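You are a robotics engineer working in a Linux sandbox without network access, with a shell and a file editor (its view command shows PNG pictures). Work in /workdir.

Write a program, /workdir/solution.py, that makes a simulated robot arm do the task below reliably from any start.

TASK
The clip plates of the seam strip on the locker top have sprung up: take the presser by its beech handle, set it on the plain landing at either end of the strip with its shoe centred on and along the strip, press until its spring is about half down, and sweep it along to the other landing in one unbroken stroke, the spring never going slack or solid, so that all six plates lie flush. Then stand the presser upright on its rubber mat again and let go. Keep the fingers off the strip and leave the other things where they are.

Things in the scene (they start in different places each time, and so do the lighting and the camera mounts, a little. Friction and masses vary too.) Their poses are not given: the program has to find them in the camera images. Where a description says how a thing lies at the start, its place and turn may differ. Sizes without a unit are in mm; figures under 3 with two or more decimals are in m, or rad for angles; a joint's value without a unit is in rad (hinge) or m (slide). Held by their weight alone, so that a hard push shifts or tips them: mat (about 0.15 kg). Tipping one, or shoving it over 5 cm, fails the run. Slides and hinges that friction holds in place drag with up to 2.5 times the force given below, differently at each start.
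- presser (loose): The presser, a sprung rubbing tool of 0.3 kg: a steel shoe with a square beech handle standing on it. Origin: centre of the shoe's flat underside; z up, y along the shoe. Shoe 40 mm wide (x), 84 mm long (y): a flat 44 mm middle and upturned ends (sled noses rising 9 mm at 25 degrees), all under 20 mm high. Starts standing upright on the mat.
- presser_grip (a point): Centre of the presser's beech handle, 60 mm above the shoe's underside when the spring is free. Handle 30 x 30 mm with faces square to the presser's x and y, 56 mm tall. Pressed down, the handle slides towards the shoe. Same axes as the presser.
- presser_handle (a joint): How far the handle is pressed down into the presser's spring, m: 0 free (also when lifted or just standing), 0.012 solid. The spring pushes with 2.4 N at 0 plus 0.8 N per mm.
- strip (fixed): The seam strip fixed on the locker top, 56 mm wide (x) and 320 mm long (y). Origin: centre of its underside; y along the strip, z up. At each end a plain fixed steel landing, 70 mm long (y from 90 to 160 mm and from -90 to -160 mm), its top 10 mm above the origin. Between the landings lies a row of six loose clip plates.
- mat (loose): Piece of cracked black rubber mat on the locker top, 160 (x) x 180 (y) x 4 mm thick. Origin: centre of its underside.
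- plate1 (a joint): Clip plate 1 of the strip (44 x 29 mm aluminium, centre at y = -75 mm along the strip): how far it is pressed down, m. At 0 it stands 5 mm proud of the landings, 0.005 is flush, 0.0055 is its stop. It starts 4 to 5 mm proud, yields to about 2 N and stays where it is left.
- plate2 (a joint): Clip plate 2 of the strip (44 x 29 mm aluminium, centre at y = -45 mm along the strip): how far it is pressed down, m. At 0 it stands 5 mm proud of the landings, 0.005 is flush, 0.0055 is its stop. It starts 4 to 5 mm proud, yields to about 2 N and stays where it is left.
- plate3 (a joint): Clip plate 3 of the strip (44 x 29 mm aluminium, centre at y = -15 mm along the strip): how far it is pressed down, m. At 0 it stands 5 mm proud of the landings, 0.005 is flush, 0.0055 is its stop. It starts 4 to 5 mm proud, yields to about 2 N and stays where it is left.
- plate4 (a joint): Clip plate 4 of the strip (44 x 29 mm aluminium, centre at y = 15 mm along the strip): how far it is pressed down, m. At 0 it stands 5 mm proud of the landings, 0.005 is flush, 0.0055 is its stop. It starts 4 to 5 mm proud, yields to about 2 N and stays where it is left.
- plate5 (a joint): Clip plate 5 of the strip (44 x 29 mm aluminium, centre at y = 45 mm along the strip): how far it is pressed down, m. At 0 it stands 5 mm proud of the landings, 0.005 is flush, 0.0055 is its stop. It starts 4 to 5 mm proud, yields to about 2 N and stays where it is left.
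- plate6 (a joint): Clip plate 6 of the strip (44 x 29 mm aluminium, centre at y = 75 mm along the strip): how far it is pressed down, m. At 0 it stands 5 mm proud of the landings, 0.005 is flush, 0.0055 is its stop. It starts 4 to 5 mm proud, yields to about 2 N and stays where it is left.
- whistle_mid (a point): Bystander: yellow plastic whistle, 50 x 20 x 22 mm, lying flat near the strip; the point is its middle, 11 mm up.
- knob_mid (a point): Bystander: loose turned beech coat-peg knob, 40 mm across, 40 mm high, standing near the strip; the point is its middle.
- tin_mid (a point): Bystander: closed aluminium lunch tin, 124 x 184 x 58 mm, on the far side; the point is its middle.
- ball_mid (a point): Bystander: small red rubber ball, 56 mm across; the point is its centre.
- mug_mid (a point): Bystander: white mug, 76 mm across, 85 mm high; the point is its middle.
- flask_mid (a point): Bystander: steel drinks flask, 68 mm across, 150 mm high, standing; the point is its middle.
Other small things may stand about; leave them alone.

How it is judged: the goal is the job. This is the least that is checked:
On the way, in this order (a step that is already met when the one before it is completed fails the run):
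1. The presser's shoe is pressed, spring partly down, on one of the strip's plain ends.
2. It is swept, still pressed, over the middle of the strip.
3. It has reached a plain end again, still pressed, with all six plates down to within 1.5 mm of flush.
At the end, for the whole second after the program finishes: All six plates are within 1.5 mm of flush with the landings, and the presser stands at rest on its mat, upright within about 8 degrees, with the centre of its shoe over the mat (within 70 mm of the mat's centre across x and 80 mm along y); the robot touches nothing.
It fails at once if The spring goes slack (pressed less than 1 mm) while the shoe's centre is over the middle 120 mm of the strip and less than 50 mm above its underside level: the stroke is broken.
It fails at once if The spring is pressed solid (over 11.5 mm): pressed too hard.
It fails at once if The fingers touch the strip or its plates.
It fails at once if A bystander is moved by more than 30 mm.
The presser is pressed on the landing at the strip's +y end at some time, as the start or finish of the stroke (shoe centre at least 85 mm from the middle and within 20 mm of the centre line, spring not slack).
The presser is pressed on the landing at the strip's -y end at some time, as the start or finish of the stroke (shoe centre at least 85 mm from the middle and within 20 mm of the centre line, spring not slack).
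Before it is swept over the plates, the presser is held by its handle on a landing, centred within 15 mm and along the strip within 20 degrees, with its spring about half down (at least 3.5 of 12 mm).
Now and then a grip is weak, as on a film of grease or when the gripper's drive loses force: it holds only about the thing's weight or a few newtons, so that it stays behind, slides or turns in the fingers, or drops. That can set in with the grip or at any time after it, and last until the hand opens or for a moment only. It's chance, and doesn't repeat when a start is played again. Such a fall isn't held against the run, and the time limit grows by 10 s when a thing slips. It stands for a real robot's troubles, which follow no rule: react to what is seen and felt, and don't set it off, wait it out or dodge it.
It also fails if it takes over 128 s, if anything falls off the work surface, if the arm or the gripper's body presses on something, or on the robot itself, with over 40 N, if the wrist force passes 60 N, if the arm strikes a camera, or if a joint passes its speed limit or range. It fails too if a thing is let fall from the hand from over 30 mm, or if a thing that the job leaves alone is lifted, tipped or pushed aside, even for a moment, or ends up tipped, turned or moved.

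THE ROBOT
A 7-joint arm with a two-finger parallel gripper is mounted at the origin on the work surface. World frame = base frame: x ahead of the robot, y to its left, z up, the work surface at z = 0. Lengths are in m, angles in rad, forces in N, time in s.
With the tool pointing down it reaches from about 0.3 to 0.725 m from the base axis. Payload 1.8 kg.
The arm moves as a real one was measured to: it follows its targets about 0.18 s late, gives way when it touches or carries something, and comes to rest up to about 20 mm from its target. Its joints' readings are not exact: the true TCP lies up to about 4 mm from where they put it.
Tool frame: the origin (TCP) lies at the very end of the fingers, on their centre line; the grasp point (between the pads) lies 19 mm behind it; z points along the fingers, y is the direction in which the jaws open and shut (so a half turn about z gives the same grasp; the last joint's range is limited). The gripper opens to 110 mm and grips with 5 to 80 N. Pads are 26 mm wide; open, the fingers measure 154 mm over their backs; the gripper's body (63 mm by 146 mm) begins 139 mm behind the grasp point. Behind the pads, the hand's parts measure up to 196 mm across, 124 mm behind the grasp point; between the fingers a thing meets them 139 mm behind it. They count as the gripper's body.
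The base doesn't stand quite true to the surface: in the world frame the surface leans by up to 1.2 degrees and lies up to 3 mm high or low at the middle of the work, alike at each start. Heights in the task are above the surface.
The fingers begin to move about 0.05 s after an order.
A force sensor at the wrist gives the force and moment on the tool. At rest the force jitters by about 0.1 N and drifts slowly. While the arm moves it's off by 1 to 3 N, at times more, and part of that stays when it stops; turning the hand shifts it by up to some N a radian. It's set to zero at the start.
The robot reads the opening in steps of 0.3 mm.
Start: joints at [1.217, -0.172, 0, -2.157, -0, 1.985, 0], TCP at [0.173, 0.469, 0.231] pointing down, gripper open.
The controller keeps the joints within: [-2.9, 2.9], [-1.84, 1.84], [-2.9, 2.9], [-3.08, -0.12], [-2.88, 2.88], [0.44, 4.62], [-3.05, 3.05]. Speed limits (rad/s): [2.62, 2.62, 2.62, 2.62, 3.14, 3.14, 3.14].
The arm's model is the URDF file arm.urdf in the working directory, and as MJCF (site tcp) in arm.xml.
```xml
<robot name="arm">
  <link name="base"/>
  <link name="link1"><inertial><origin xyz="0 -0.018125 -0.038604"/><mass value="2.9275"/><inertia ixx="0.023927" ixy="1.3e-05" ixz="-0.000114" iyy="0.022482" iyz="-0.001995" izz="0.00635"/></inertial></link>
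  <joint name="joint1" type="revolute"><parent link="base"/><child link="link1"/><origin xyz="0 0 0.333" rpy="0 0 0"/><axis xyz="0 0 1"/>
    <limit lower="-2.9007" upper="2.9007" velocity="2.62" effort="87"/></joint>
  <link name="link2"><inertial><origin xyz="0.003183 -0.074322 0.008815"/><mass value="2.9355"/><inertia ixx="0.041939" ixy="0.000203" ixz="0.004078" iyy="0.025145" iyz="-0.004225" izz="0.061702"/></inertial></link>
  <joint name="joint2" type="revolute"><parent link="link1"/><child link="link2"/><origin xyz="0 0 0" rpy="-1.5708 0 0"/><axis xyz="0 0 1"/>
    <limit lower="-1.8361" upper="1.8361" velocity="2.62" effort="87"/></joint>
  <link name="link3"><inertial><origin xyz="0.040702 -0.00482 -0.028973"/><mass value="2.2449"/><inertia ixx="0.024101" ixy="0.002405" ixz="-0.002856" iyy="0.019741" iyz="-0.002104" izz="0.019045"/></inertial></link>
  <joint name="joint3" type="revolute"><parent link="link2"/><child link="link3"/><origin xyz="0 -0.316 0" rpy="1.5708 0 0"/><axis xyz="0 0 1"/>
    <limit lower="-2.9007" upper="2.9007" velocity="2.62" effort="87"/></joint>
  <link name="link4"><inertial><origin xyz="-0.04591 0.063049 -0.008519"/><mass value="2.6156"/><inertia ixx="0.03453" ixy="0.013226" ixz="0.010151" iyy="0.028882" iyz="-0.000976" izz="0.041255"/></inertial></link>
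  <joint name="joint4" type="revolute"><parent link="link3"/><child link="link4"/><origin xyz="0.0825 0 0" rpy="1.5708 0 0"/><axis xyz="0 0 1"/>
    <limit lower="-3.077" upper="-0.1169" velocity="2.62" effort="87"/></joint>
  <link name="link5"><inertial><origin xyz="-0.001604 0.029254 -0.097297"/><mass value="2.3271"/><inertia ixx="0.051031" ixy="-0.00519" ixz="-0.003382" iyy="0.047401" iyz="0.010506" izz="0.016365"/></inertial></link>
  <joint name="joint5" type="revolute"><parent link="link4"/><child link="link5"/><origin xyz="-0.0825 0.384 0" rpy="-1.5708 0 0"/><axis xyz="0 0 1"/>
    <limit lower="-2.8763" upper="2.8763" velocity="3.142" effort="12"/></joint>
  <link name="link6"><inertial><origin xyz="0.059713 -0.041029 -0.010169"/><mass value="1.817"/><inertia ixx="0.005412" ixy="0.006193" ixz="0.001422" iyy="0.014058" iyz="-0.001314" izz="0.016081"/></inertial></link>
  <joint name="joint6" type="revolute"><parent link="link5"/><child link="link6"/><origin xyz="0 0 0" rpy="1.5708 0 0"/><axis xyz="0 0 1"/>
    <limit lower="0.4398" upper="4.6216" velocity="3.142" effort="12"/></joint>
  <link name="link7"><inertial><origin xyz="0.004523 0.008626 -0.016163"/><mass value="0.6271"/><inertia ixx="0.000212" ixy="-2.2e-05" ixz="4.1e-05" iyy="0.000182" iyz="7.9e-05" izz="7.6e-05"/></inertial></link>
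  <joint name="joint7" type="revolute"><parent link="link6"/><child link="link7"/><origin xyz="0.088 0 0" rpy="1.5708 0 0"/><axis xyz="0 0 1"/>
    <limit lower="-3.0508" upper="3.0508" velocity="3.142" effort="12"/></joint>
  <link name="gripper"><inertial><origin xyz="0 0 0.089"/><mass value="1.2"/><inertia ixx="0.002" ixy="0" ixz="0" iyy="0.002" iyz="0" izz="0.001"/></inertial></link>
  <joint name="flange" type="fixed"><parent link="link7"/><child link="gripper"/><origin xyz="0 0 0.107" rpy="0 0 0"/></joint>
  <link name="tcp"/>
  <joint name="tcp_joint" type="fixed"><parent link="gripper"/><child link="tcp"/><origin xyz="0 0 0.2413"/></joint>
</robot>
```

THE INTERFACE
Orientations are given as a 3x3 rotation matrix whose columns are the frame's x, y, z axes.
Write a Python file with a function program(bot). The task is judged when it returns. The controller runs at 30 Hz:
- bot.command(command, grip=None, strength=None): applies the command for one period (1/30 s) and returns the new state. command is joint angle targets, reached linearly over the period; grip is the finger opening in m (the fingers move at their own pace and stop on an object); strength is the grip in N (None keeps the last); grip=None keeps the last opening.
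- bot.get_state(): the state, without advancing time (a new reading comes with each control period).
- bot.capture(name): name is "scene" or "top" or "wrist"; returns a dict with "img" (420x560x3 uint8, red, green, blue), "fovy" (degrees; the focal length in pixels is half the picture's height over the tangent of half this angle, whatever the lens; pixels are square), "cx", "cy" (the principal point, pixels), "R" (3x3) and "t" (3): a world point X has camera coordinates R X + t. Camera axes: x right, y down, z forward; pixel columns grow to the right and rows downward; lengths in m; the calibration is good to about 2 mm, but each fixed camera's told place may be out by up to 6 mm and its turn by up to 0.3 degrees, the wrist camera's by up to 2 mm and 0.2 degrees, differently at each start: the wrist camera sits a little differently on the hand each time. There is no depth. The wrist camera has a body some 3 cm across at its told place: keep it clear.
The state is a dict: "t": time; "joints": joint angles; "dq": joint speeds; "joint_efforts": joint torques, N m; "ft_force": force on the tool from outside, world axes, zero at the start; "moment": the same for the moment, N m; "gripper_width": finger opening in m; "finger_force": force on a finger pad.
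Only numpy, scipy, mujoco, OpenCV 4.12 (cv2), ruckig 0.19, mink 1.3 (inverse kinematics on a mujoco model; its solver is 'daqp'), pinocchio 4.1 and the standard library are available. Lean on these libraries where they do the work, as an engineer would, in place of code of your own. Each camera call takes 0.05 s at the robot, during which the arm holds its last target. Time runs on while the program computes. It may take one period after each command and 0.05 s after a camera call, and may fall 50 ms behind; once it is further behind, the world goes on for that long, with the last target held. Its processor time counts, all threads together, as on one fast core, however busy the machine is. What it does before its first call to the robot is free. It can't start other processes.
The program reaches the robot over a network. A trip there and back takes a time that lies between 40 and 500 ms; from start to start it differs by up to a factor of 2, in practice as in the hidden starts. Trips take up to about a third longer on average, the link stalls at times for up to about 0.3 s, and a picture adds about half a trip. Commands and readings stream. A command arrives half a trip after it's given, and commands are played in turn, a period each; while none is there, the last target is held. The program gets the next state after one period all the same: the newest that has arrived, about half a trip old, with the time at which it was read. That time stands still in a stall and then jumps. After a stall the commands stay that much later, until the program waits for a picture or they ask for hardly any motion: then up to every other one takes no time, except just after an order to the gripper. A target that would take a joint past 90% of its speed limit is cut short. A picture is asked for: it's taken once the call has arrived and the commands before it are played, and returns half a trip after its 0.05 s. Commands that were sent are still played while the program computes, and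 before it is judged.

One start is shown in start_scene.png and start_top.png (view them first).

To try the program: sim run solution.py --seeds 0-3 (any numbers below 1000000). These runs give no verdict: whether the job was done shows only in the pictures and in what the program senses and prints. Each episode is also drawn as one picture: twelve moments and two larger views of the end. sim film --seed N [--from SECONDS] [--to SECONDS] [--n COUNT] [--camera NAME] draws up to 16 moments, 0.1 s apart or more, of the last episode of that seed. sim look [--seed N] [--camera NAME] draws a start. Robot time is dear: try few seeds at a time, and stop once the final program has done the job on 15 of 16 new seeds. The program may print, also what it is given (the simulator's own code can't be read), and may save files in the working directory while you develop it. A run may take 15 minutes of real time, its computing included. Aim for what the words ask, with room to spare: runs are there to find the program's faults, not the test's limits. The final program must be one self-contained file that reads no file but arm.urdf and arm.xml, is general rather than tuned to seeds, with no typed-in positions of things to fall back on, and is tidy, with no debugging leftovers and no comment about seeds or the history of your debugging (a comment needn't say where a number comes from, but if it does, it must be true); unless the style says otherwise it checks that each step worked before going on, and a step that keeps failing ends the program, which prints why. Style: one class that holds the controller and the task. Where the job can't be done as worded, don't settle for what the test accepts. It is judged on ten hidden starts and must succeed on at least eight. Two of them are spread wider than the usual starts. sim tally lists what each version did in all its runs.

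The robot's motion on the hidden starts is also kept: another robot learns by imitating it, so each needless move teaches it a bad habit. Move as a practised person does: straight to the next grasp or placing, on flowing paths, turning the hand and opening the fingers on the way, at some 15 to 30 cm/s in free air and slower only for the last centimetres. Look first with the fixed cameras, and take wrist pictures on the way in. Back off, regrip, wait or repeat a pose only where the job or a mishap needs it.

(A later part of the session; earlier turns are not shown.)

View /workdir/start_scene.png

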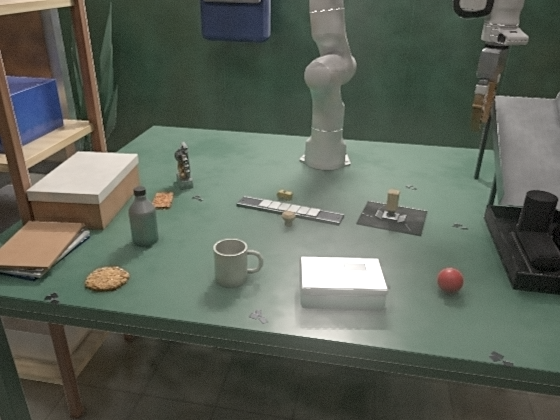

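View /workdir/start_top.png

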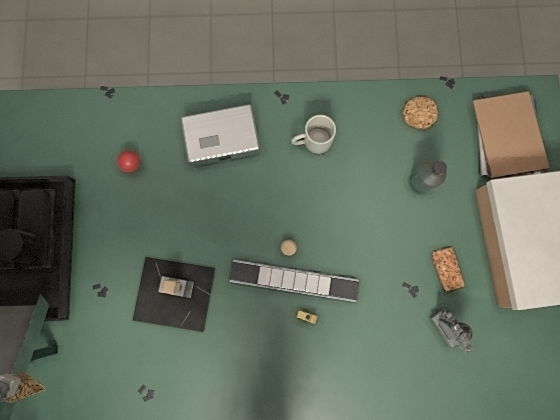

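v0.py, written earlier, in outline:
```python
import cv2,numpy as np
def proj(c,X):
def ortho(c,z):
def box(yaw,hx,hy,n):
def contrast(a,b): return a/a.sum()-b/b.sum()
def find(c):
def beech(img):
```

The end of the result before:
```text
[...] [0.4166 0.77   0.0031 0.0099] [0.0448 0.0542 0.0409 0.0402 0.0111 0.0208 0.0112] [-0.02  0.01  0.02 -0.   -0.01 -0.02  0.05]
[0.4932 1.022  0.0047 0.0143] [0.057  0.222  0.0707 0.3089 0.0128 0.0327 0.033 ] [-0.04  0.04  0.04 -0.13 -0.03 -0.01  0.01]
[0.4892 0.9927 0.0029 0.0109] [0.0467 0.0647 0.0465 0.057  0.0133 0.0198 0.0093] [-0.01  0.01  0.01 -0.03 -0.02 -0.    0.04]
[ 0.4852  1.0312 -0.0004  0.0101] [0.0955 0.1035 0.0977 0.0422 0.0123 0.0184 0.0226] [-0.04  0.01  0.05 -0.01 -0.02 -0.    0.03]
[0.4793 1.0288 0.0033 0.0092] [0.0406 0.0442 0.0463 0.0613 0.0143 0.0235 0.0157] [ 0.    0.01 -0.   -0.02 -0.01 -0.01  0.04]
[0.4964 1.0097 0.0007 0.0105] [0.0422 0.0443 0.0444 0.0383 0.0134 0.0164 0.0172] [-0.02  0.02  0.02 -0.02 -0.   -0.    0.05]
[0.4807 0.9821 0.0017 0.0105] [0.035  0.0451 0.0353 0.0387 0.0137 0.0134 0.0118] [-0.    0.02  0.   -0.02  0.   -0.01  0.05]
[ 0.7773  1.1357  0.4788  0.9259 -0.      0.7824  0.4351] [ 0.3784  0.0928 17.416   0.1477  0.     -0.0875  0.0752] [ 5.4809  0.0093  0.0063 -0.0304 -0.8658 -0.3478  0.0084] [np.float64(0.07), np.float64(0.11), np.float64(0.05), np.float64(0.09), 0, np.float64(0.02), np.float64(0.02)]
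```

```bash
cd /workdir; cat > t6.py <<'E'
import pickle,glob,cv2,numpy as np
F=sorted(glob.glob('data/ex1*'));A=[pickle.load(open(f,'rb'))[1] for f in F]
def z(c,x,y,s=150):return cv2.resize(c['img'][y:y+s,x:x+s],(600,600),interpolation=cv2.INTER_CUBIC)
cv2.imwrite('m.png',np.vstack([np.hstack([z(A[0][2],195,135),z(A[1][2],195,150),z(A[0][4],0,60)]),np.hstack([z(A[0][4],185,145),z(A[1][6],200,160),z(A[0][7],170,170)])])[:,:,::-1])
E
python t6.py
cat >> t5.py <<'E'
# friction + bias with the lean held fixed
y=B-A[:,15]*.003-A[:,16]*.010
for name,X in (('fric,const',np.column_stack([A[:,:7],np.eye(7)[W]])),('fric,Fz',np.column_stack([A[:,:7],A[:,14]])),('fric,visc,const,Fz',np.column_stack([A[:,:14],np.eye(7)[W],A[:,14]])),('fric,const,g',np.column_stack([A[:,:7],np.eye(7)[W],A[:,17]]))):
    x=np.linalg.lstsq(X,y,rcond=1e-6)[0];print(name,x.round(2),[round(float((X@x-y)[W==j].std()),2) if (W==j).any() else 0 for j in range(7)])
E
python t5.py | tail -4
```

View /workdir/m.png

```text
fric,const [ 0.85  1.06  0.78  1.01 -0.    0.75  0.45  0.13 -2.07  0.26  0.77  0.    0.03  0.01] [0.11, 0.16, 0.03, 0.1, 0, 0.02, 0.02]
fric,Fz [ 0.76  0.95  0.93  1.01 -0.    0.68  0.44  2.91] [0.12, 0.22, 0.13, 0.09, 0, 0.08, 0.02]
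fric,visc,const,Fz [ 0.8   1.12  0.97  0.97  0.    0.77  0.44  0.3   0.07 -8.35  0.06  0.   -0.05  0.07  0.15 -0.94  0.28 -0.13 -0.   -0.15  0.01  2.04] [0.08, 0.11, 0.03, 0.08, 0, 0.02, 0.02]
fric,const,g [ 0.85  1.12  0.78  1.    0.    0.75  0.45  0.13 -1.38  0.26  0.31  0.   -0.02  0.01  0.02] [0.11, 0.11, 0.03, 0.09, 0, 0.02, 0.02]
```

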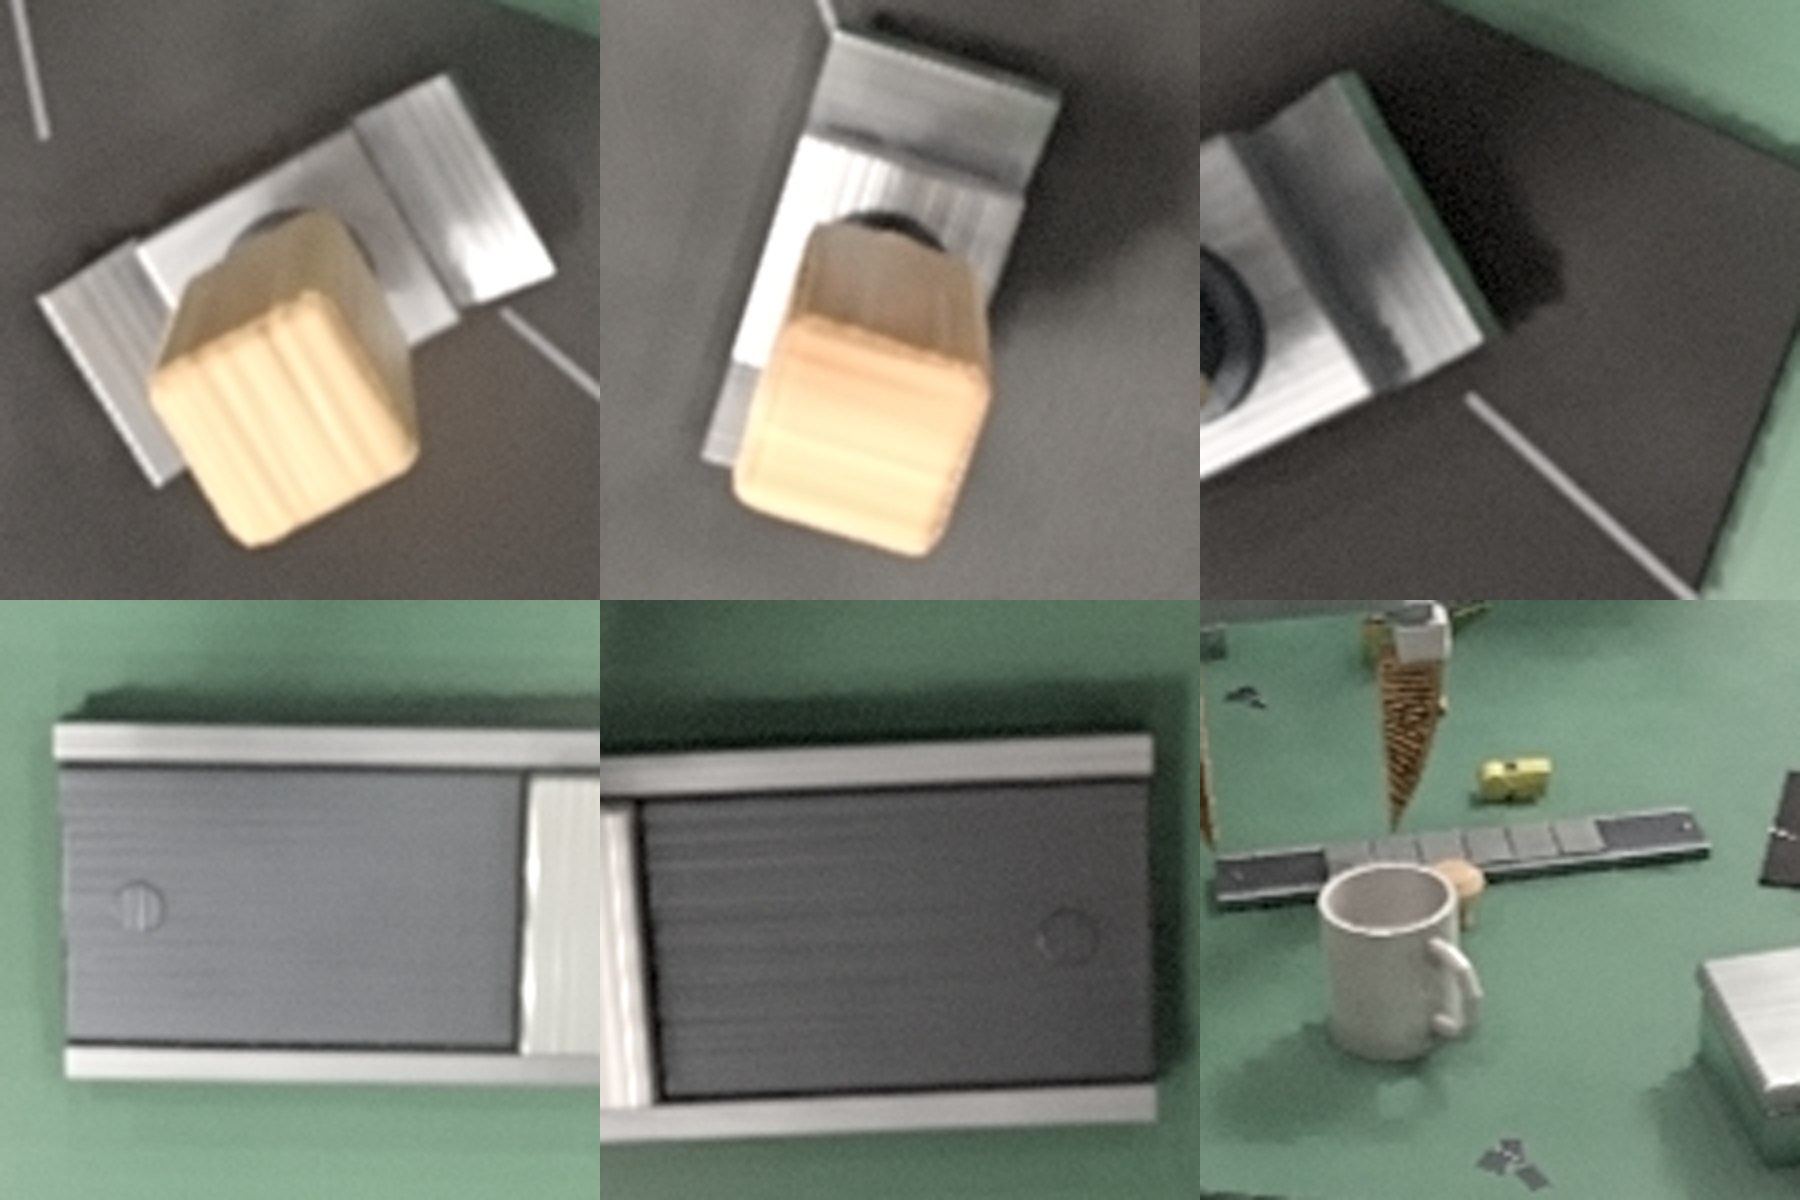

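```bash
cd /workdir; cat > v1.py <<'E'
import cv2,numpy as np,pickle,glob,time,v0
from v0 import proj
from scipy.optimize import minimize
from scipy.spatial.transform import Rotation as Ro
def edges(segs,step=3):
    P=[];T=[]
    for a,b in segs:
        for m in ([1,1,1],[-1,-1,1]):
            A,B=np.array(a,float)*m,np.array(b,float)*m;l=np.linalg.norm(B-A);n=max(2,int(l/step))
            P.append(A+np.outer((np.arange(n)+.5)/n,B-A));T.append(np.tile((B-A)/l,(n,1)))
    return np.vstack(P)/1e3,np.vstack(T)
def presser(h=15,zh=87,zb=9,z0=4,z1=13,y1=40.5,w=20):
    s=[((h,-11,zh),(h,11,zh)),((-11,h,zh),(11,h,zh)),((-w,y1,z1),(w,y1,z1))]
    for x in(-w,w): s+=[((x,0,zb),(x,22,zb)),((x,24,z0),(x,y1,z1))]
    return edges(s,2.5)
def strip(w=28,zr=10,wi=23,e=160,zp=14.5):
    s=[((w,-158,zr),(w,158,zr)),((wi,92,zr),(wi,158,zr)),((-wi,92,zr),(-wi,158,zr)),((-22,89.5,zp),(22,89.5,zp))]+[((-26,e,10),(26,e,10))]*2
    return edges(s,4)
def tensor(img,sig):
    lab=cv2.GaussianBlur(cv2.cvtColor(img,cv2.COLOR_RGB2Lab).astype(np.float32)*np.float32([1,2,2]),(0,0),sig)
    gx,gy=cv2.Sobel(lab,-1,1,0,scale=sig/8),cv2.Sobel(lab,-1,0,1,scale=sig/8)
    return np.dstack([(gx*gx).sum(2),(gx*gy).sum(2),(gy*gy).sum(2)])
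def score(c,J,model,x,hide,ret=False):
    P,T=model;R=Ro.from_euler('z',x[3]).as_matrix();C=R.T@(-c['R'].T@c['t']-x[:3])
    vis=np.ones(len(P),bool)
    if hide:
        D=C-P;a=(np.array([-.016,-.016,.03])-P)/D;b=(np.array([.016,.016,.088])-P)/D
        vis=(np.minimum(a,b).max(1)>np.maximum(a,b).min(1))|(P[:,2]>.08)
    u=proj(c,P@R.T+x[:3]);t=proj(c,(P+T*1e-3)@R.T+x[:3])-u;t/=np.linalg.norm(t,axis=1)[:,None]
    from scipy.ndimage import map_coordinates as mc
    j=[mc(J[...,k],u.T[::-1],order=1) for k in range(3)]
    al=j[0]*t[:,0]**2+2*j[1]*t[:,0]*t[:,1]+j[2]*t[:,1]**2;tot=j[0]+j[2]
    s=(tot-2*al)/(tot+9)**.75*vis
    return (u,vis,s) if ret else s.mean()
def draw(c,u,vis,k=4,s=150):
    m=u[vis].mean(0);M=np.array([[k,0,300-k*m[0]],[0,k,300-k*m[1]]]);im=cv2.warpAffine(c['img'],M,(600,600),flags=cv2.INTER_CUBIC)
    for p in u[vis]:cv2.circle(im,tuple(np.round(M@[*p,1]).astype(int)),1,(255,0,0),-1)
    return im
if __name__=='__main__':
  np.set_printoptions(precision=4,suppress=True,linewidth=200);ims=[];fits=[]
  for f in sorted(glob.glob('data/ex1*')):
    L,P,b,h=pickle.load(open(f,'rb'))
    for c in P[:3]:
        mod=presser();J=tensor(c['img'],1 if c['name']=='top' else 2.5)
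        if c['name']=='top': x=max(([h[0]+i,h[1]+j,.008,a] for i in(-.003,0,.003) for j in(-.003,0,.003) for a in np.arange(0,np.pi,.1)),key=lambda x:score(c,J,mod,np.array(x),1))
        else: x=max(([x[0]+i,x[1]+j,.008,x[3]] for i in np.arange(-.012,.012,.002) for j in np.arange(-.012,.012,.002)),key=lambda x:score(c,J,mod,np.array(x),1))
        x=np.array(x);J=tensor(c['img'],1.);sc=np.array([1,1,3 if c['name']!='top' else 0,20])*1e-3
        r=minimize(lambda d:-score(c,J,mod,x+d*sc,1),np.zeros(4),method='Nelder-Mead',options=dict(initial_simplex=np.vstack([np.zeros(4),np.eye(4)])));x=x+r.x*sc
        print(c['name'],x,r.fun);u,v,s=score(c,J,mod,x,1,1);ims.append(draw(c,u,v,4 if c['name']!='top' else 10))
        if c['name']!='top':
            d0=np.array([15,87,9,4,13,40.5,20.]);mk=np.array([1,0,1,1,1,1,1])
            r=minimize(lambda d:-score(c,J,presser(*(d0+d[4:]*mk)),x+d[:4]*sc*[1,1,0,1],1),np.zeros(11),method='Powell',bounds=[(-3,3)]*11);print('   dims',d0+r.x[4:]*mk)
    x0=np.array([*b['strip'][1:3],0,b['strip'][3]])
    for c in [P[0]]+P[3:7]:
        mod=strip();J=tensor(c['img'],1 if c['name']=='top' else 1.5)
        x=np.array(max(([x0[0]+i,x0[1]+j,0,x0[3]+a] for i in np.arange(-.01,.011,.002) for j in np.arange(-.01,.011,.002) for a in (-.03,-.015,0,.015,.03)),key=lambda x:score(c,J,mod,np.array(x),0)))
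        J=tensor(c['img'],1.);sc=np.array([1,1,3,5])*1e-3
        r=minimize(lambda d:-score(c,J,mod,x+d*sc,0),np.zeros(4),method='Nelder-Mead',options=dict(initial_simplex=np.vstack([np.zeros(4),np.eye(4)])));x=x+r.x*sc
        print('strip',c['name'],x,r.fun)
        if c is P[0]:x0=x
        if c is P[0] or c is P[3] or c is P[4]:u,v,s=score(c,J,mod,x,0,1);ims.append(draw(c,u,v,1.5 if c['name']!='top' else 4))
  cv2.imwrite('m.png',cv2.resize(np.vstack([np.hstack(ims[i:i+3]) for i in range(0,12,3)])[:,:,::-1],None,fx=.8,fy=.8,interpolation=cv2.INTER_AREA))
E
python v1.py
```

View /workdir/m.png

```text
top [0.5557 0.1456 0.008  0.8053] -4.3556338503366305
wrist [0.5595 0.1321 0.0069 0.8285] -4.489890078789589
   dims [14.3872 87.     11.5921  6.9657 12.0931 40.7942 20.0116]
wrist [0.5587 0.1339 0.0052 0.8277] -4.380867705018885
   dims [14.3125 87.     12.      6.8378 12.8693 40.9051 20.0075]
strip top [ 0.6067 -0.1286  0.0125  0.356 ] -3.229716435679113
strip wrist [ 0.612  -0.1423  0.      0.3844] -4.337032138729202
strip wrist [ 0.6146 -0.1383  0.0003  0.3889] -2.54568175633192
strip wrist [ 0.6063 -0.1369 -0.0006  0.3856] -2.1648321876486176
strip wrist [ 0.608  -0.1404 -0.0013  0.3844] -2.5700951337617064
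top [0.4415 0.389  0.008  1.5425] -4.653607585503156
wrist [0.4387 0.3811 0.0133 1.5683] -4.433262409490804
   dims [14.8295 87.     12.      6.2071 12.0487 40.4892 20.    ]
wrist [0.4373 0.3822 0.0101 1.5711] -3.719820800812127
   dims [14.7463 87.     11.9999  6.9999 12.8443 40.7484 20.    ]
strip top [ 0.4957 -0.0295  0.0026 -0.3904] -4.200669805296979
strip wrist [ 0.4903 -0.0373  0.0008 -0.3591] -4.893502114578988
strip wrist [ 0.4926 -0.0354  0.0013 -0.3557] -2.969675644631675
strip wrist [ 0.4854 -0.0319 -0.0002 -0.3574] -2.7569289499155594
strip wrist [ 0.4855 -0.0312 -0.0001 -0.3564] -2.6954285609029385
```

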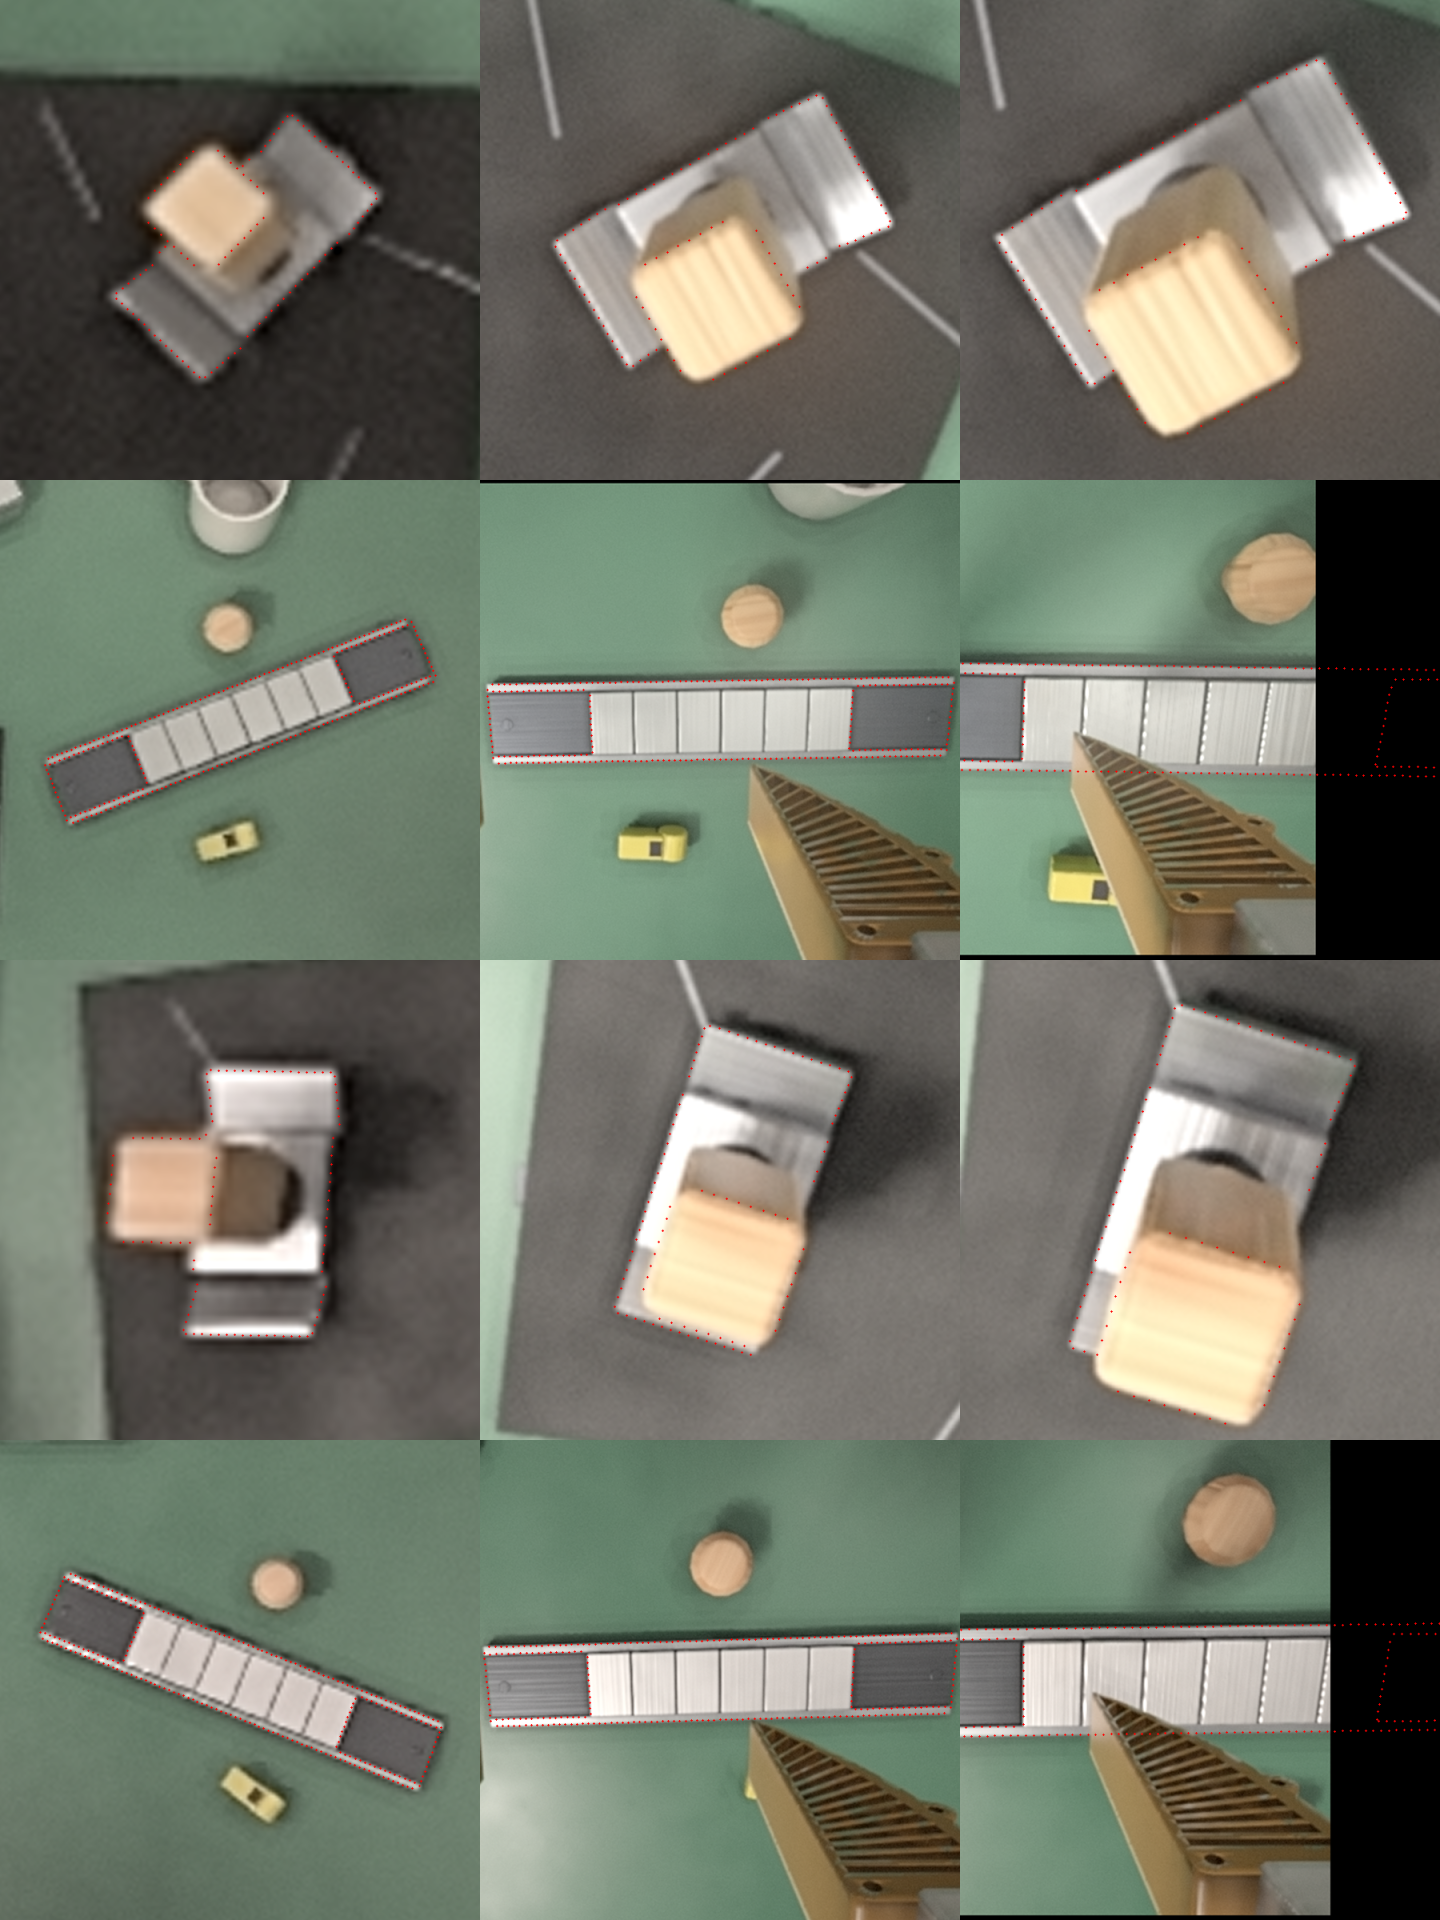

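```bash
cd /workdir; cat > solution.py <<'E'
"""Press the seam strip's clip plates flush with the sprung presser, then put it back.

A pose is (x, y, z, yaw) in the base frame. The hand always points down; its yaw is that of
the tool's x axis, so at a thing's own yaw the jaws shut along that thing's y axis.
"""
from collections import deque
from itertools import product

import cv2
import mink
import mujoco
import numpy as np
import ruckig
from scipy.interpolate import BSpline

DT = 1 / 30
UP = np.array([0., 0., 1., 0.])

# The arm's servo, friction and sag, identified from its joint efforts.
JOINT_STIFFNESS = np.diag([40., 30., 50., 25., 35., 25., 10.])
JOINT_DAMPING = np.diag([4., 6., 5., 5., 3., 2., 1.])
FLANGE_STIFFNESS = np.diag([400., 400., 400., 15., 15., 15.])
FLANGE_DAMPING = np.diag([37., 37., 37., 2., 2., 2.])
FRICTION = np.array([.82, 1.1, 0., .98, 0., .75, .44])
SAG = np.array([.05, -1.38, .05, .31, 0., -.02, .01])
SAG_PER_GRAVITY = .02
LEAN = np.array([.003, .010])  # slope of the work surface along x and y
TURN_RADIUS = .15              # m of path that a radian of yaw counts for

# The things.
MAT_TOP, LANDING_TOP = .004, .010
LANDING_Y = .126
HANDLE_WIDTH = .030
GRIP_HEIGHT = .060 - .019      # TCP above the shoe's underside
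PRESSER_WEIGHT, SHOE_WEIGHT = 2.9, 2.4
PRELOAD, SPRING_RATE, HALF_DOWN = 2.4, 800., .006

# How the job is done.
OPENING, STRENGTH = .066, 60.
FREE_SPEED, NEAR_SPEED, STROKE_SPEED = .28, .04, .09
LOOK_HEIGHT = .125             # TCP above the shoe's underside for a look at the presser
TRIES = 5

# Overhead map in which things are first sought.
CELL = .005
MAP_X, MAP_Y = np.arange(.1, .87, CELL), np.arange(-.58, .6, CELL)


class Failure(Exception):
    """The job cannot go on."""


class Mishap(Exception):
    """The grip on the presser is lost or unsound; it has to be taken afresh."""


def heading(yaw):
    """The y axis of a thing turned by yaw, as a change of pose."""
    return np.array([-np.sin(yaw), np.cos(yaw), 0., 0.])


def wrap(angle):
    """The equivalent angle nearest zero, for things that look alike after a half turn."""
    return (angle + np.pi / 2) % np.pi - np.pi / 2


def ease(u):
    u = np.clip(u, 0., 1.)
    return u * u * (3 - 2 * u)


def outline(segments):
    """Points and directions along edges (given in mm) and along their half-turn twins."""
    points, directions = [], []
    for (a, b), twin in product(np.array(segments, float), ([1, 1, 1], [-1, -1, 1])):
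        length = np.linalg.norm(b - a)
        count = int(np.clip(length / 3, 3, 40))
        points.append(twin * np.linspace(a, b, 2 * count + 1)[1::2] / 1000)
        directions.append(np.tile(twin * (b - a) / length, (count, 1)))
    return np.vstack(points), np.vstack(directions)


PRESSER_EDGES = outline([
    ((14.6, -11, 87), (14.6, 11, 87)), ((-11, 14.6, 87), (11, 14.6, 87)),
    ((20, -22, 12), (20, 22, 12)), ((-20, 40.7, 12.5), (20, 40.7, 12.5)),
    ((20, 24, 6.5), (20, 40.7, 12.5)), ((-20, 24, 6.5), (-20, 40.7, 12.5))])
STRIP_EDGES = outline([
    ((28, -158, 10), (28, 0, 10)), ((28, 0, 10), (28, 158, 10)),
    ((23, 92, 10), (23, 158, 10)), ((-23, 92, 10), (-23, 158, 10)),
    ((-22, 89.5, 13), (22, 89.5, 13)), ((-26, 160, 10), (26, 160, 10))])
HANDLE_BOX = np.array([[-.016, -.016, .030], [.016, .016, .088]])


class SeamPresser:
    """The arm's controller and the task."""

    def __init__(self, bot):
        self.bot = bot
        self.model = mujoco.MjModel.from_xml_path("arm.xml")
        self.data = mujoco.MjData(self.model)
        self.ik = mink.Configuration(self.model)
        self.reach = mink.FrameTask("tcp", "site", position_cost=1., orientation_cost=1.)
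        self.posture = mink.PostureTask(self.model, cost=[0, 0, .1, 0, 0, 0, 0])
        self.posture.set_target(np.zeros(7))
        self.templates = self.make_templates()

        self.state = bot.get_state()
        self.ik.update(self.state["joints"])
        self.pose = self.measured_pose()      # where the hand is meant to be
        self.speeds = np.zeros(7)
        self.load = 0.                        # upward force expected on the hand
        self.sent = deque(maxlen=40)          # the latest intended poses, newest first
        self.lag = 15                         # periods from a command to its reading
        self.opening = None
        self.holding = False
        self.free_force = 0.                  # force reading with the presser hanging free
        self.hang = GRIP_HEIGHT               # TCP above the shoe's underside, as gripped
        self.swept = False

    # ---------------------------------------------------------------- motion

    def measured_pose(self):
        self.data.qpos[:] = self.state["joints"]
        mujoco.mj_kinematics(self.model, self.data)
        axes = self.data.site("tcp").xmat
        nominal = self.state["joints"][0] - self.state["joints"][6]
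        yaw = nominal + wrap(np.arctan2(axes[3], axes[0]) - nominal)
        return np.append(self.data.site("tcp").xpos, yaw)

    def step(self, pose):
        """Command one period, with the target led so that the soft arm is on the pose."""
        cos, sin = np.cos(pose[3]), np.sin(pose[3])
        turn = mink.SO3.from_matrix(np.array([[cos, sin, 0], [sin, -cos, 0], [0, 0, -1]]))
        self.reach.set_target(mink.SE3.from_rotation_and_translation(turn, pose[:3]))
        before = self.ik.q
        for _ in range(2):
            move = mink.solve_ik(self.ik, [self.reach, self.posture], 1., "daqp", 1e-5)
            self.ik.integrate_inplace(move, 1.)
        speeds = (self.ik.q - before) / DT if self.sent else np.zeros(7)
        target = self.ik.q + self.lead(self.ik.q, speeds, (speeds - self.speeds) / DT)
        self.pose, self.speeds = np.array(pose), speeds
        self.sent.appendleft(self.pose)
        limits = self.model.jnt_range
        target = np.clip(target, limits[:, 0] + .03, limits[:, 1] - .03)
        self.state = self.bot.command(target, self.opening, STRENGTH)
        if np.linalg.norm(self.state["dq"][:4]) > .2:
            gaps = np.linalg.norm(np.array(self.sent) - self.measured_pose(), axis=1)
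            self.lag += .2 * (gaps.argmin() - self.lag)

    def lead(self, joints, speeds, accelerations):
        """The servo error that supplies the torque for this motion and the expected load."""
        model, data = self.model, self.data
        data.qpos[:], data.qvel[:] = joints, 0.
        mujoco.mj_forward(model, data)
        flange, inertial = np.zeros((6, 7)), np.zeros(7)
        mujoco.mj_jacBody(model, data, flange[:3], flange[3:], model.body("gripper").id)
        mujoco.mj_mulM(model, data, inertial, accelerations)
        torque = (inertial + FRICTION * np.tanh(speeds / .01) - flange[2] * self.load
                  + SAG + SAG_PER_GRAVITY * data.qfrc_bias
                  + (JOINT_DAMPING + flange.T @ FLANGE_DAMPING @ flange) @ speeds)
        return np.linalg.solve(JOINT_STIFFNESS + flange.T @ FLANGE_STIFFNESS @ flange, torque)

    def path(self, points, speed=FREE_SPEED, slow=0.):
        """Poses, one a period, on a smooth curve guided by points and ending on the last.

        The last `slow` metres are covered at NEAR_SPEED.
        """
        scale = np.array([1., 1., 1., TURN_RADIUS])
        guide = np.vstack([self.pose, *points]) * scale
        order = min(2, len(guide) - 1)
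        knots = np.r_[[0.] * order, np.linspace(0, 1, len(guide) - order + 1), [1.] * order]
        curve, u = BSpline(knots, guide, order), np.linspace(0, 1, 400)
        run = np.r_[0., np.linalg.norm(np.diff(curve(u), axis=0), axis=1).cumsum()]
        legs = [(run[-1], 0., NEAR_SPEED if slow else speed)]
        if slow and run[-1] > slow + .005:
            legs.insert(0, (run[-1] - slow, NEAR_SPEED, speed))
        timer, plan, out = ruckig.Ruckig(1, DT), ruckig.InputParameter(1), ruckig.OutputParameter(1)
        plan.max_acceleration, plan.max_jerk = [.7], [4.]
        for end, end_speed, top_speed in legs:
            plan.target_position, plan.target_velocity = [end], [end_speed]
            plan.max_velocity = [top_speed]
            result = ruckig.Result.Working
            while result == ruckig.Result.Working:
                result = timer.update(plan, out)
                out.pass_to_input(plan)
                yield curve(np.interp(out.new_position[0], run, u)) / scale

    def move(self, *points, speed=FREE_SPEED, slow=0., load=None):
        """Follow a path; `load` gives the force expected on the hand at each height."""
        for pose in self.path(points, speed, slow):
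            if load:
                self.load = load(pose[2])
            self.step(pose)
        self.step(self.pose)

    def feel(self):
        """Keep still until the readings have caught up; return the upward force."""
        forces, until = [], self.state["t"] + (self.lag + 3) * DT
        while self.state["t"] < until:
            self.step(self.pose)
            forces.append(self.state["ft_force"][2])
        return np.mean(forces[-3:])

    # ---------------------------------------------------------------- vision

    def look(self, camera):
        picture = self.bot.capture(camera)
        self.state = self.bot.get_state()
        picture["focal"] = picture["img"].shape[0] / 2 / np.tan(np.radians(picture["fovy"]) / 2)
        picture["eye"] = -picture["R"].T @ picture["t"]
        return picture

    @staticmethod
    def project(picture, points):
        local = points @ picture["R"].T + picture["t"]
        pixels = local[..., :2] / local[..., 2:] * picture["focal"]
        return (pixels + [picture["cx"], picture["cy"]]).astype(np.float32)

    @staticmethod
    def surface(place):
        """Height of the work surface at a place."""
        return LEAN @ (place[:2] - np.array([.5, 0.]))

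    @staticmethod
    def make_templates():
        """For each yaw, the contrasts that mark the strip, its plates and the mat on the map."""
        x, y = np.mgrid[-36:37, -36:37] * CELL
        templates = []
        for yaw in np.radians(np.arange(-90, 90, 4)):
            across = abs(x * np.cos(yaw) + y * np.sin(yaw))
            along = abs(y * np.cos(yaw) - x * np.sin(yaw))

            def box(half_x, half_y):
                return (np.clip((half_x - across) / CELL + .5, 0, 1)
                        * np.clip((half_y - along) / CELL + .5, 0, 1))

            def contrast(more, less):
                return (more / more.sum() - less / less.sum()).astype(np.float32)

            strip, plates, mat = box(.028, .16), box(.022, .09), box(.08, .09)
            templates.append((yaw, contrast(box(.04, .172) - strip, strip),
                              contrast(plates, box(.022, .16) - plates),
                              contrast(box(.092, .102) - mat, mat - box(.06, .07))))
        return templates

    def beech_things(self, picture):
        """Places (x, y) of the beech-coloured patches that could be the presser's handle."""
        red, green, blue = picture["img"].astype(np.float32).transpose(2, 0, 1)
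        beech = (red - blue > .1 * (red + blue + 10)) & (red > 1.03 * green) & (red > 70)
        _, _, stats, centres = cv2.connectedComponentsWithStats(beech.astype(np.uint8))
        eye, places = picture["eye"], []
        for area, centre in zip(stats[1:, cv2.CC_STAT_AREA], centres[1:]):
            ray = np.append((centre - [picture["cx"], picture["cy"]]) / picture["focal"], 1.)
            ray = picture["R"].T @ ray
            depth = (.07 - eye[2]) / ray[2]
            if .0004 < area * (depth / picture["focal"]) ** 2 < .003:
                places.append((eye + depth * ray)[:2])
        return places

    def agreement(self, picture, field, edges, poses):
        """For each pose of a thing, how well its edges lie on the picture's edges."""
        points, directions = edges
        cos, sin, nil = np.cos(poses[:, 3]), np.sin(poses[:, 3]), np.zeros(len(poses))
        turn = np.array([[cos, -sin, nil], [sin, cos, nil], [nil, nil, nil + 1]]).T
        pixels = self.project(picture, points @ turn + poses[:, None, :3])
        ahead = self.project(picture, (points + .002 * directions) @ turn + poses[:, None, :3])
        du, dv = (ahead - pixels).transpose(2, 0, 1)
        uu, uv, vv = cv2.remap(field, pixels, None, cv2.INTER_LINEAR).transpose(2, 0, 1)
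        lengthwise = (uu * du * du + 2 * uv * du * dv + vv * dv * dv) / (du * du + dv * dv)
        support = np.maximum(uu + vv - 3 * lengthwise, 0) / (uu + vv + 9) ** .8
        if edges is PRESSER_EDGES:
            eye = np.einsum("nij,nj->ni", turn, picture["eye"] - poses[:, :3])
            sight = eye[:, None] - points
            low, high = (HANDLE_BOX[0] - points) / sight, (HANDLE_BOX[1] - points) / sight
            clear = np.minimum(low, high).max(2) > np.maximum(low, high).min(2)
            support *= clear | (points[:, 2] > HANDLE_BOX[0, 2])
        return support.mean(1)

    @staticmethod
    def edge_field(picture, blur):
        """The colour structure tensor of a picture."""
        lab = cv2.cvtColor(picture["img"], cv2.COLOR_RGB2Lab) * np.float32([1, 2, 2])
        lab = cv2.GaussianBlur(lab, (0, 0), blur)
        du, dv = (cv2.Sobel(lab, -1, *axis, scale=blur / 8) for axis in ((1, 0), (0, 1)))
        return cv2.merge([cv2.transform(p, np.ones((1, 3))) for p in (du * du, du * dv, dv * dv)])

    def fit(self, picture, edges, guess, span, pitch):
        """The pose within span of guess that best fits the picture, and how well it does.

        A grid of the given pitch is searched first, then ever finer ones about the best pose.
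        """
        span, pitch = np.array(span), np.array(pitch)
        pixels = pitch[0] * picture["focal"] / np.linalg.norm(picture["eye"] - guess[:3])
        fields = [self.edge_field(picture, blur) for blur in (max(1., .6 * pixels), 1.)]
        counts = np.round(span / pitch).astype(int)
        best = np.array(guess, float)
        for level, shrink in enumerate((1, .6, .4, .25, .15, .08)):
            grid = np.array(list(product(*(range(-n, n + 1) for n in counts))))
            poses = best + grid * pitch * shrink
            scores = self.agreement(picture, fields[level > 1], edges, poses)
            best, counts = poses[scores.argmax()], np.minimum(counts, 1)
        return best, scores.max()

    def survey(self):
        """Find the strip, the mat and the presser from overhead."""
        picture = self.look("top")
        grid = np.dstack(np.meshgrid(MAP_X, MAP_Y, [.008], indexing="ij"))
        smooth = cv2.GaussianBlur(picture["img"], (0, 0), .8)
        chart = cv2.remap(smooth, self.project(picture, grid), None, cv2.INTER_LINEAR,
                          borderMode=cv2.BORDER_REPLICATE).astype(np.float32)
        red, green = chart[..., 0], chart[..., 1]
        paint = np.clip((green - red) / (green + red + 10) / .08, 0, 1)
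        light = np.log(chart.mean(2) + 10)
        not_rubber = paint + np.minimum(light, np.median(light))
        handles = self.beech_things(picture)
        if not handles:
            raise Failure("no beech handle is to be seen")
        by_handle = np.min([np.linalg.norm(grid[..., :2] - h, axis=2) for h in handles], 0) < .1
        strips, mats = [], []
        for _, strip, plates, mat in self.templates:
            strips.append(cv2.filter2D(paint, -1, strip)
                          + np.clip(cv2.filter2D(light, -1, plates) / 2, 0, .3))
            mats.append(cv2.filter2D(not_rubber, -1, mat) * by_handle)
        found = []
        for name, scores in (("strip", np.array(strips)), ("mat", np.array(mats))):
            k, i, j = np.unravel_index(scores.argmax(), scores.shape)
            if scores.max() < .4:
                raise Failure(f"the {name} is not to be seen")
            found.append(np.array([*grid[i, j, :2], self.surface(grid[i, j]), self.templates[k][0]]))
        self.strip, _ = self.fit(picture, STRIP_EDGES, found[0],
                                 (.008, .008, 0, .045), (.002, .002, 1, .015))
        self.mat = found[1] + MAT_TOP * UP
        handle = min(handles, key=lambda place: np.linalg.norm(place - self.mat[:2]))
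        self.presser, _ = self.fit(picture, PRESSER_EDGES, np.r_[handle, self.mat[2], 0.],
                                   (.006, .006, 0, np.pi / 2), (.003, .003, 1, .13))

    # ---------------------------------------------------------------- the task

    def grasp_yaw(self, yaw):
        """Of the equivalent yaws for a grasp, the one that makes for the least turning."""
        choices = wrap(yaw) + np.pi * np.array([-1, 0, 1])
        return min(choices, key=lambda a: abs(a - self.pose[3]) + 1.1 * abs(a - self.strip[3]))

    def take_presser(self):
        above = np.append(self.presser[:3], self.grasp_yaw(self.presser[3])) + LOOK_HEIGHT * UP
        self.opening = OPENING
        self.move(above + .06 * UP, above)
        picture = self.look("wrist")
        presser, score = self.fit(picture, PRESSER_EDGES, self.presser,
                                  (.021, .021, 0, .1), (.003, .003, 1, .1))
        print("presser", self.presser.round(4), presser.round(4), score)
        self.shift = (presser - self.presser) * [1, 1, 0, 0]
        grasp = np.append(presser[:3], above[3] + wrap(presser[3] - above[3])) + GRIP_HEIGHT * UP
        self.move(grasp + .06 * UP, grasp, slow=.008)
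        self.opening = 0.
        until = self.state["t"] + 2.5
        while self.state["finger_force"] < STRENGTH / 2 and self.state["t"] < until:
            self.step(self.pose)
        print("grip", self.state["gripper_width"], (self.measured_pose() - grasp).round(4))
        if abs(self.state["gripper_width"] - HANDLE_WIDTH) > .006:
            raise Failure("the fingers did not shut on the handle")
        self.hang = self.measured_pose()[2] - presser[2]
        self.in_hand = (presser - self.measured_pose())[:2] @ heading(grasp[3] - np.pi / 2)[:2]

    def landing(self, strip, side):
        place = strip + side * LANDING_Y * heading(strip[3])
        place[2] = self.surface(place) + LANDING_TOP + self.hang
        return place

    def pressing_load(self, depth):
        """Upward force on the hand when it is depth below where the shoe touches down."""
        touch = ease((depth + .001) / .003)
        return touch * (SHOE_WEIGHT + PRELOAD) + SPRING_RATE * max(depth, 0) - PRESSER_WEIGHT

    def spring(self, force):
        """How far the spring is down at a force reading."""
        return (force - self.free_force - SHOE_WEIGHT - PRELOAD) / SPRING_RATE

    def press_on_landing(self, side):
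        guess = self.strip + self.shift
        start = self.pose
        hover = self.landing(guess, side) + side * .03 * heading(guess[3]) + .025 * UP
        self.move(start + .06 * UP, hover + .025 * UP, hover,
                  load=lambda z: -PRESSER_WEIGHT * ease((z - start[2]) / .003))
        picture = self.look("wrist")
        self.free_force = self.state["ft_force"][2]
        strip, score = self.fit(picture, STRIP_EDGES, guess,
                                (.012, .012, 0, .05), (.002, .002, 1, .0125))
        print("strip", guess.round(4), strip.round(4), score, self.in_hand)
        touch = self.landing(strip, side) - self.in_hand * heading(strip[3] - np.pi / 2)
        self.move(touch + .022 * UP, touch + .006 * UP, touch - HALF_DOWN * UP, slow=.015,
                  load=lambda z: self.pressing_load(touch[2] - z))
        for _ in range(3):
            down = self.spring(self.feel())
            print("down", down, (self.measured_pose() - touch).round(4))
            if abs(down - HALF_DOWN) < .0012:
                return
            height = self.measured_pose()[2] + down - HALF_DOWN
            self.move(self.pose + (height - self.pose[2]) * UP, speed=.02)

    def sweep(self, side):
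        run = -2 * side * LANDING_Y * heading(self.strip[3])
        run[2] = LEAN @ run[:2]
        self.move(self.pose + run, speed=STROKE_SPEED)
        print("end", self.spring(self.feel()))

    def put_back(self):
        start = self.pose
        place = np.append(self.mat[:3], start[3]) + self.shift + self.hang * UP
        self.move(start + .085 * UP, place + .085 * UP, place - .001 * UP, slow=.012,
                  load=lambda z: self.pressing_load(start[2] + HALF_DOWN - z)
                  if np.linalg.norm(self.pose[:2] - start[:2]) < .02 else
                  -PRESSER_WEIGHT * ease((z - place[2]) / .002))
        print("placed", self.feel() - self.free_force, (self.measured_pose() - place).round(4))
        self.opening = OPENING
        for _ in range(10):
            self.step(self.pose)
        self.move(self.pose + (LOOK_HEIGHT - GRIP_HEIGHT) * UP)
        self.look("wrist")

    def run(self):
        self.survey()
        self.take_presser()
        self.press_on_landing(1)
        self.sweep(1)
        self.put_back()


def program(bot):
    try:
        SeamPresser(bot).run()
    except Failure as failure:
        print("Stopped:", failure)
E
cat > dev.py <<'E'
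import sys,pickle,time
sys.path.insert(0,'/workdir')
import solution
class Rec:
    def __init__(s,b): s.b=b;s.L=[];s.P=[];s.o=None
    def get_state(s): return s.b.get_state()
    def command(s,q,grip=None,strength=None):
        r=s.b.command(q,grip,strength);s.L.append(dict(cmd=q.copy(),s=r,grip=grip,pose=s.o.pose.copy(),q=s.o.ik.q,load=s.o.load,lag=s.o.lag));return r
    def capture(s,n):
        c=s.b.capture(n);s.P.append(dict(c,name=n,s=s.b.get_state(),i=len(s.L)));return c
def program(bot):
    r=Rec(bot);o=r.o=solution.SeamPresser(r)
    try: o.run()
    except solution.Failure as e: print('Stopped',e)
    finally:
        n=f'data/run_{int(time.time()*100)%10000000:07d}.pkl';pickle.dump((r.L,r.P),open(n,'wb'));print(n)
E
cat > fake.py <<'E'
import pickle,glob,numpy as np,time,solution as S
class B:
    def __init__(s,P,st): s.P=P;s.st=st
    def get_state(s): return s.st
    def capture(s,n): return dict(s.P)
if __name__=='__main__':
  for f in sorted(glob.glob('data/cap*')):
    d=pickle.load(open(f,'rb'));o=S.SeamPresser(B(d['top'],d['s']));t=time.process_time();o.survey();print(time.process_time()-t,o.strip.round(4),o.mat.round(3),o.presser.round(4))
  def cmd(q,*a): L.append(q);return d['s']
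  L=[];o.bot.command=cmd;t=time.process_time();o.move(o.presser+.2*S.UP,o.presser+.1*S.UP,slow=.01);print((time.process_time()-t)/len(L),len(L),np.abs(np.diff(L,axis=0)).max(0)*30,L[0],L[-1])
E
python fake.py
```

```text
0.4238316040000001 [ 0.6095 -0.1297 -0.001   0.3567] [ 0.535  0.16   0.006 -0.035] [0.5564 0.1452 0.0057 0.793 ]
0.34041319000000003 [ 0.4952 -0.2141 -0.0022  0.0639] [ 0.355  0.315  0.007 -0.175] [0.3725 0.3027 0.0067 1.0686]
0.32606733500000007 [ 0.5876 -0.1405 -0.0011 -0.3281] [ 0.425  0.15   0.005 -0.244] [ 0.4581  0.1763  0.0053 -0.2795]
0.3241555329999999 [ 4.959e-01 -2.970e-02 -3.000e-04 -3.895e-01] [0.445 0.355 0.007 0.105] [0.4416 0.3886 0.0074 1.5405]
0.00048665385483871054 62 [0.5494644  0.48668684 0.1220164  0.89957454 0.10114543 0.60891064
 0.90016798] [ 1.21701762e+00 -1.86721143e-01  1.34317452e-04 -2.16858782e+00
  1.58419611e-04  1.98896455e+00  5.95389592e-04] [ 7.21702045e-01  1.90873772e-01  2.06327844e-04 -2.02712161e+00
  1.56612121e-04  2.22250995e+00 -8.18390781e-01]
```

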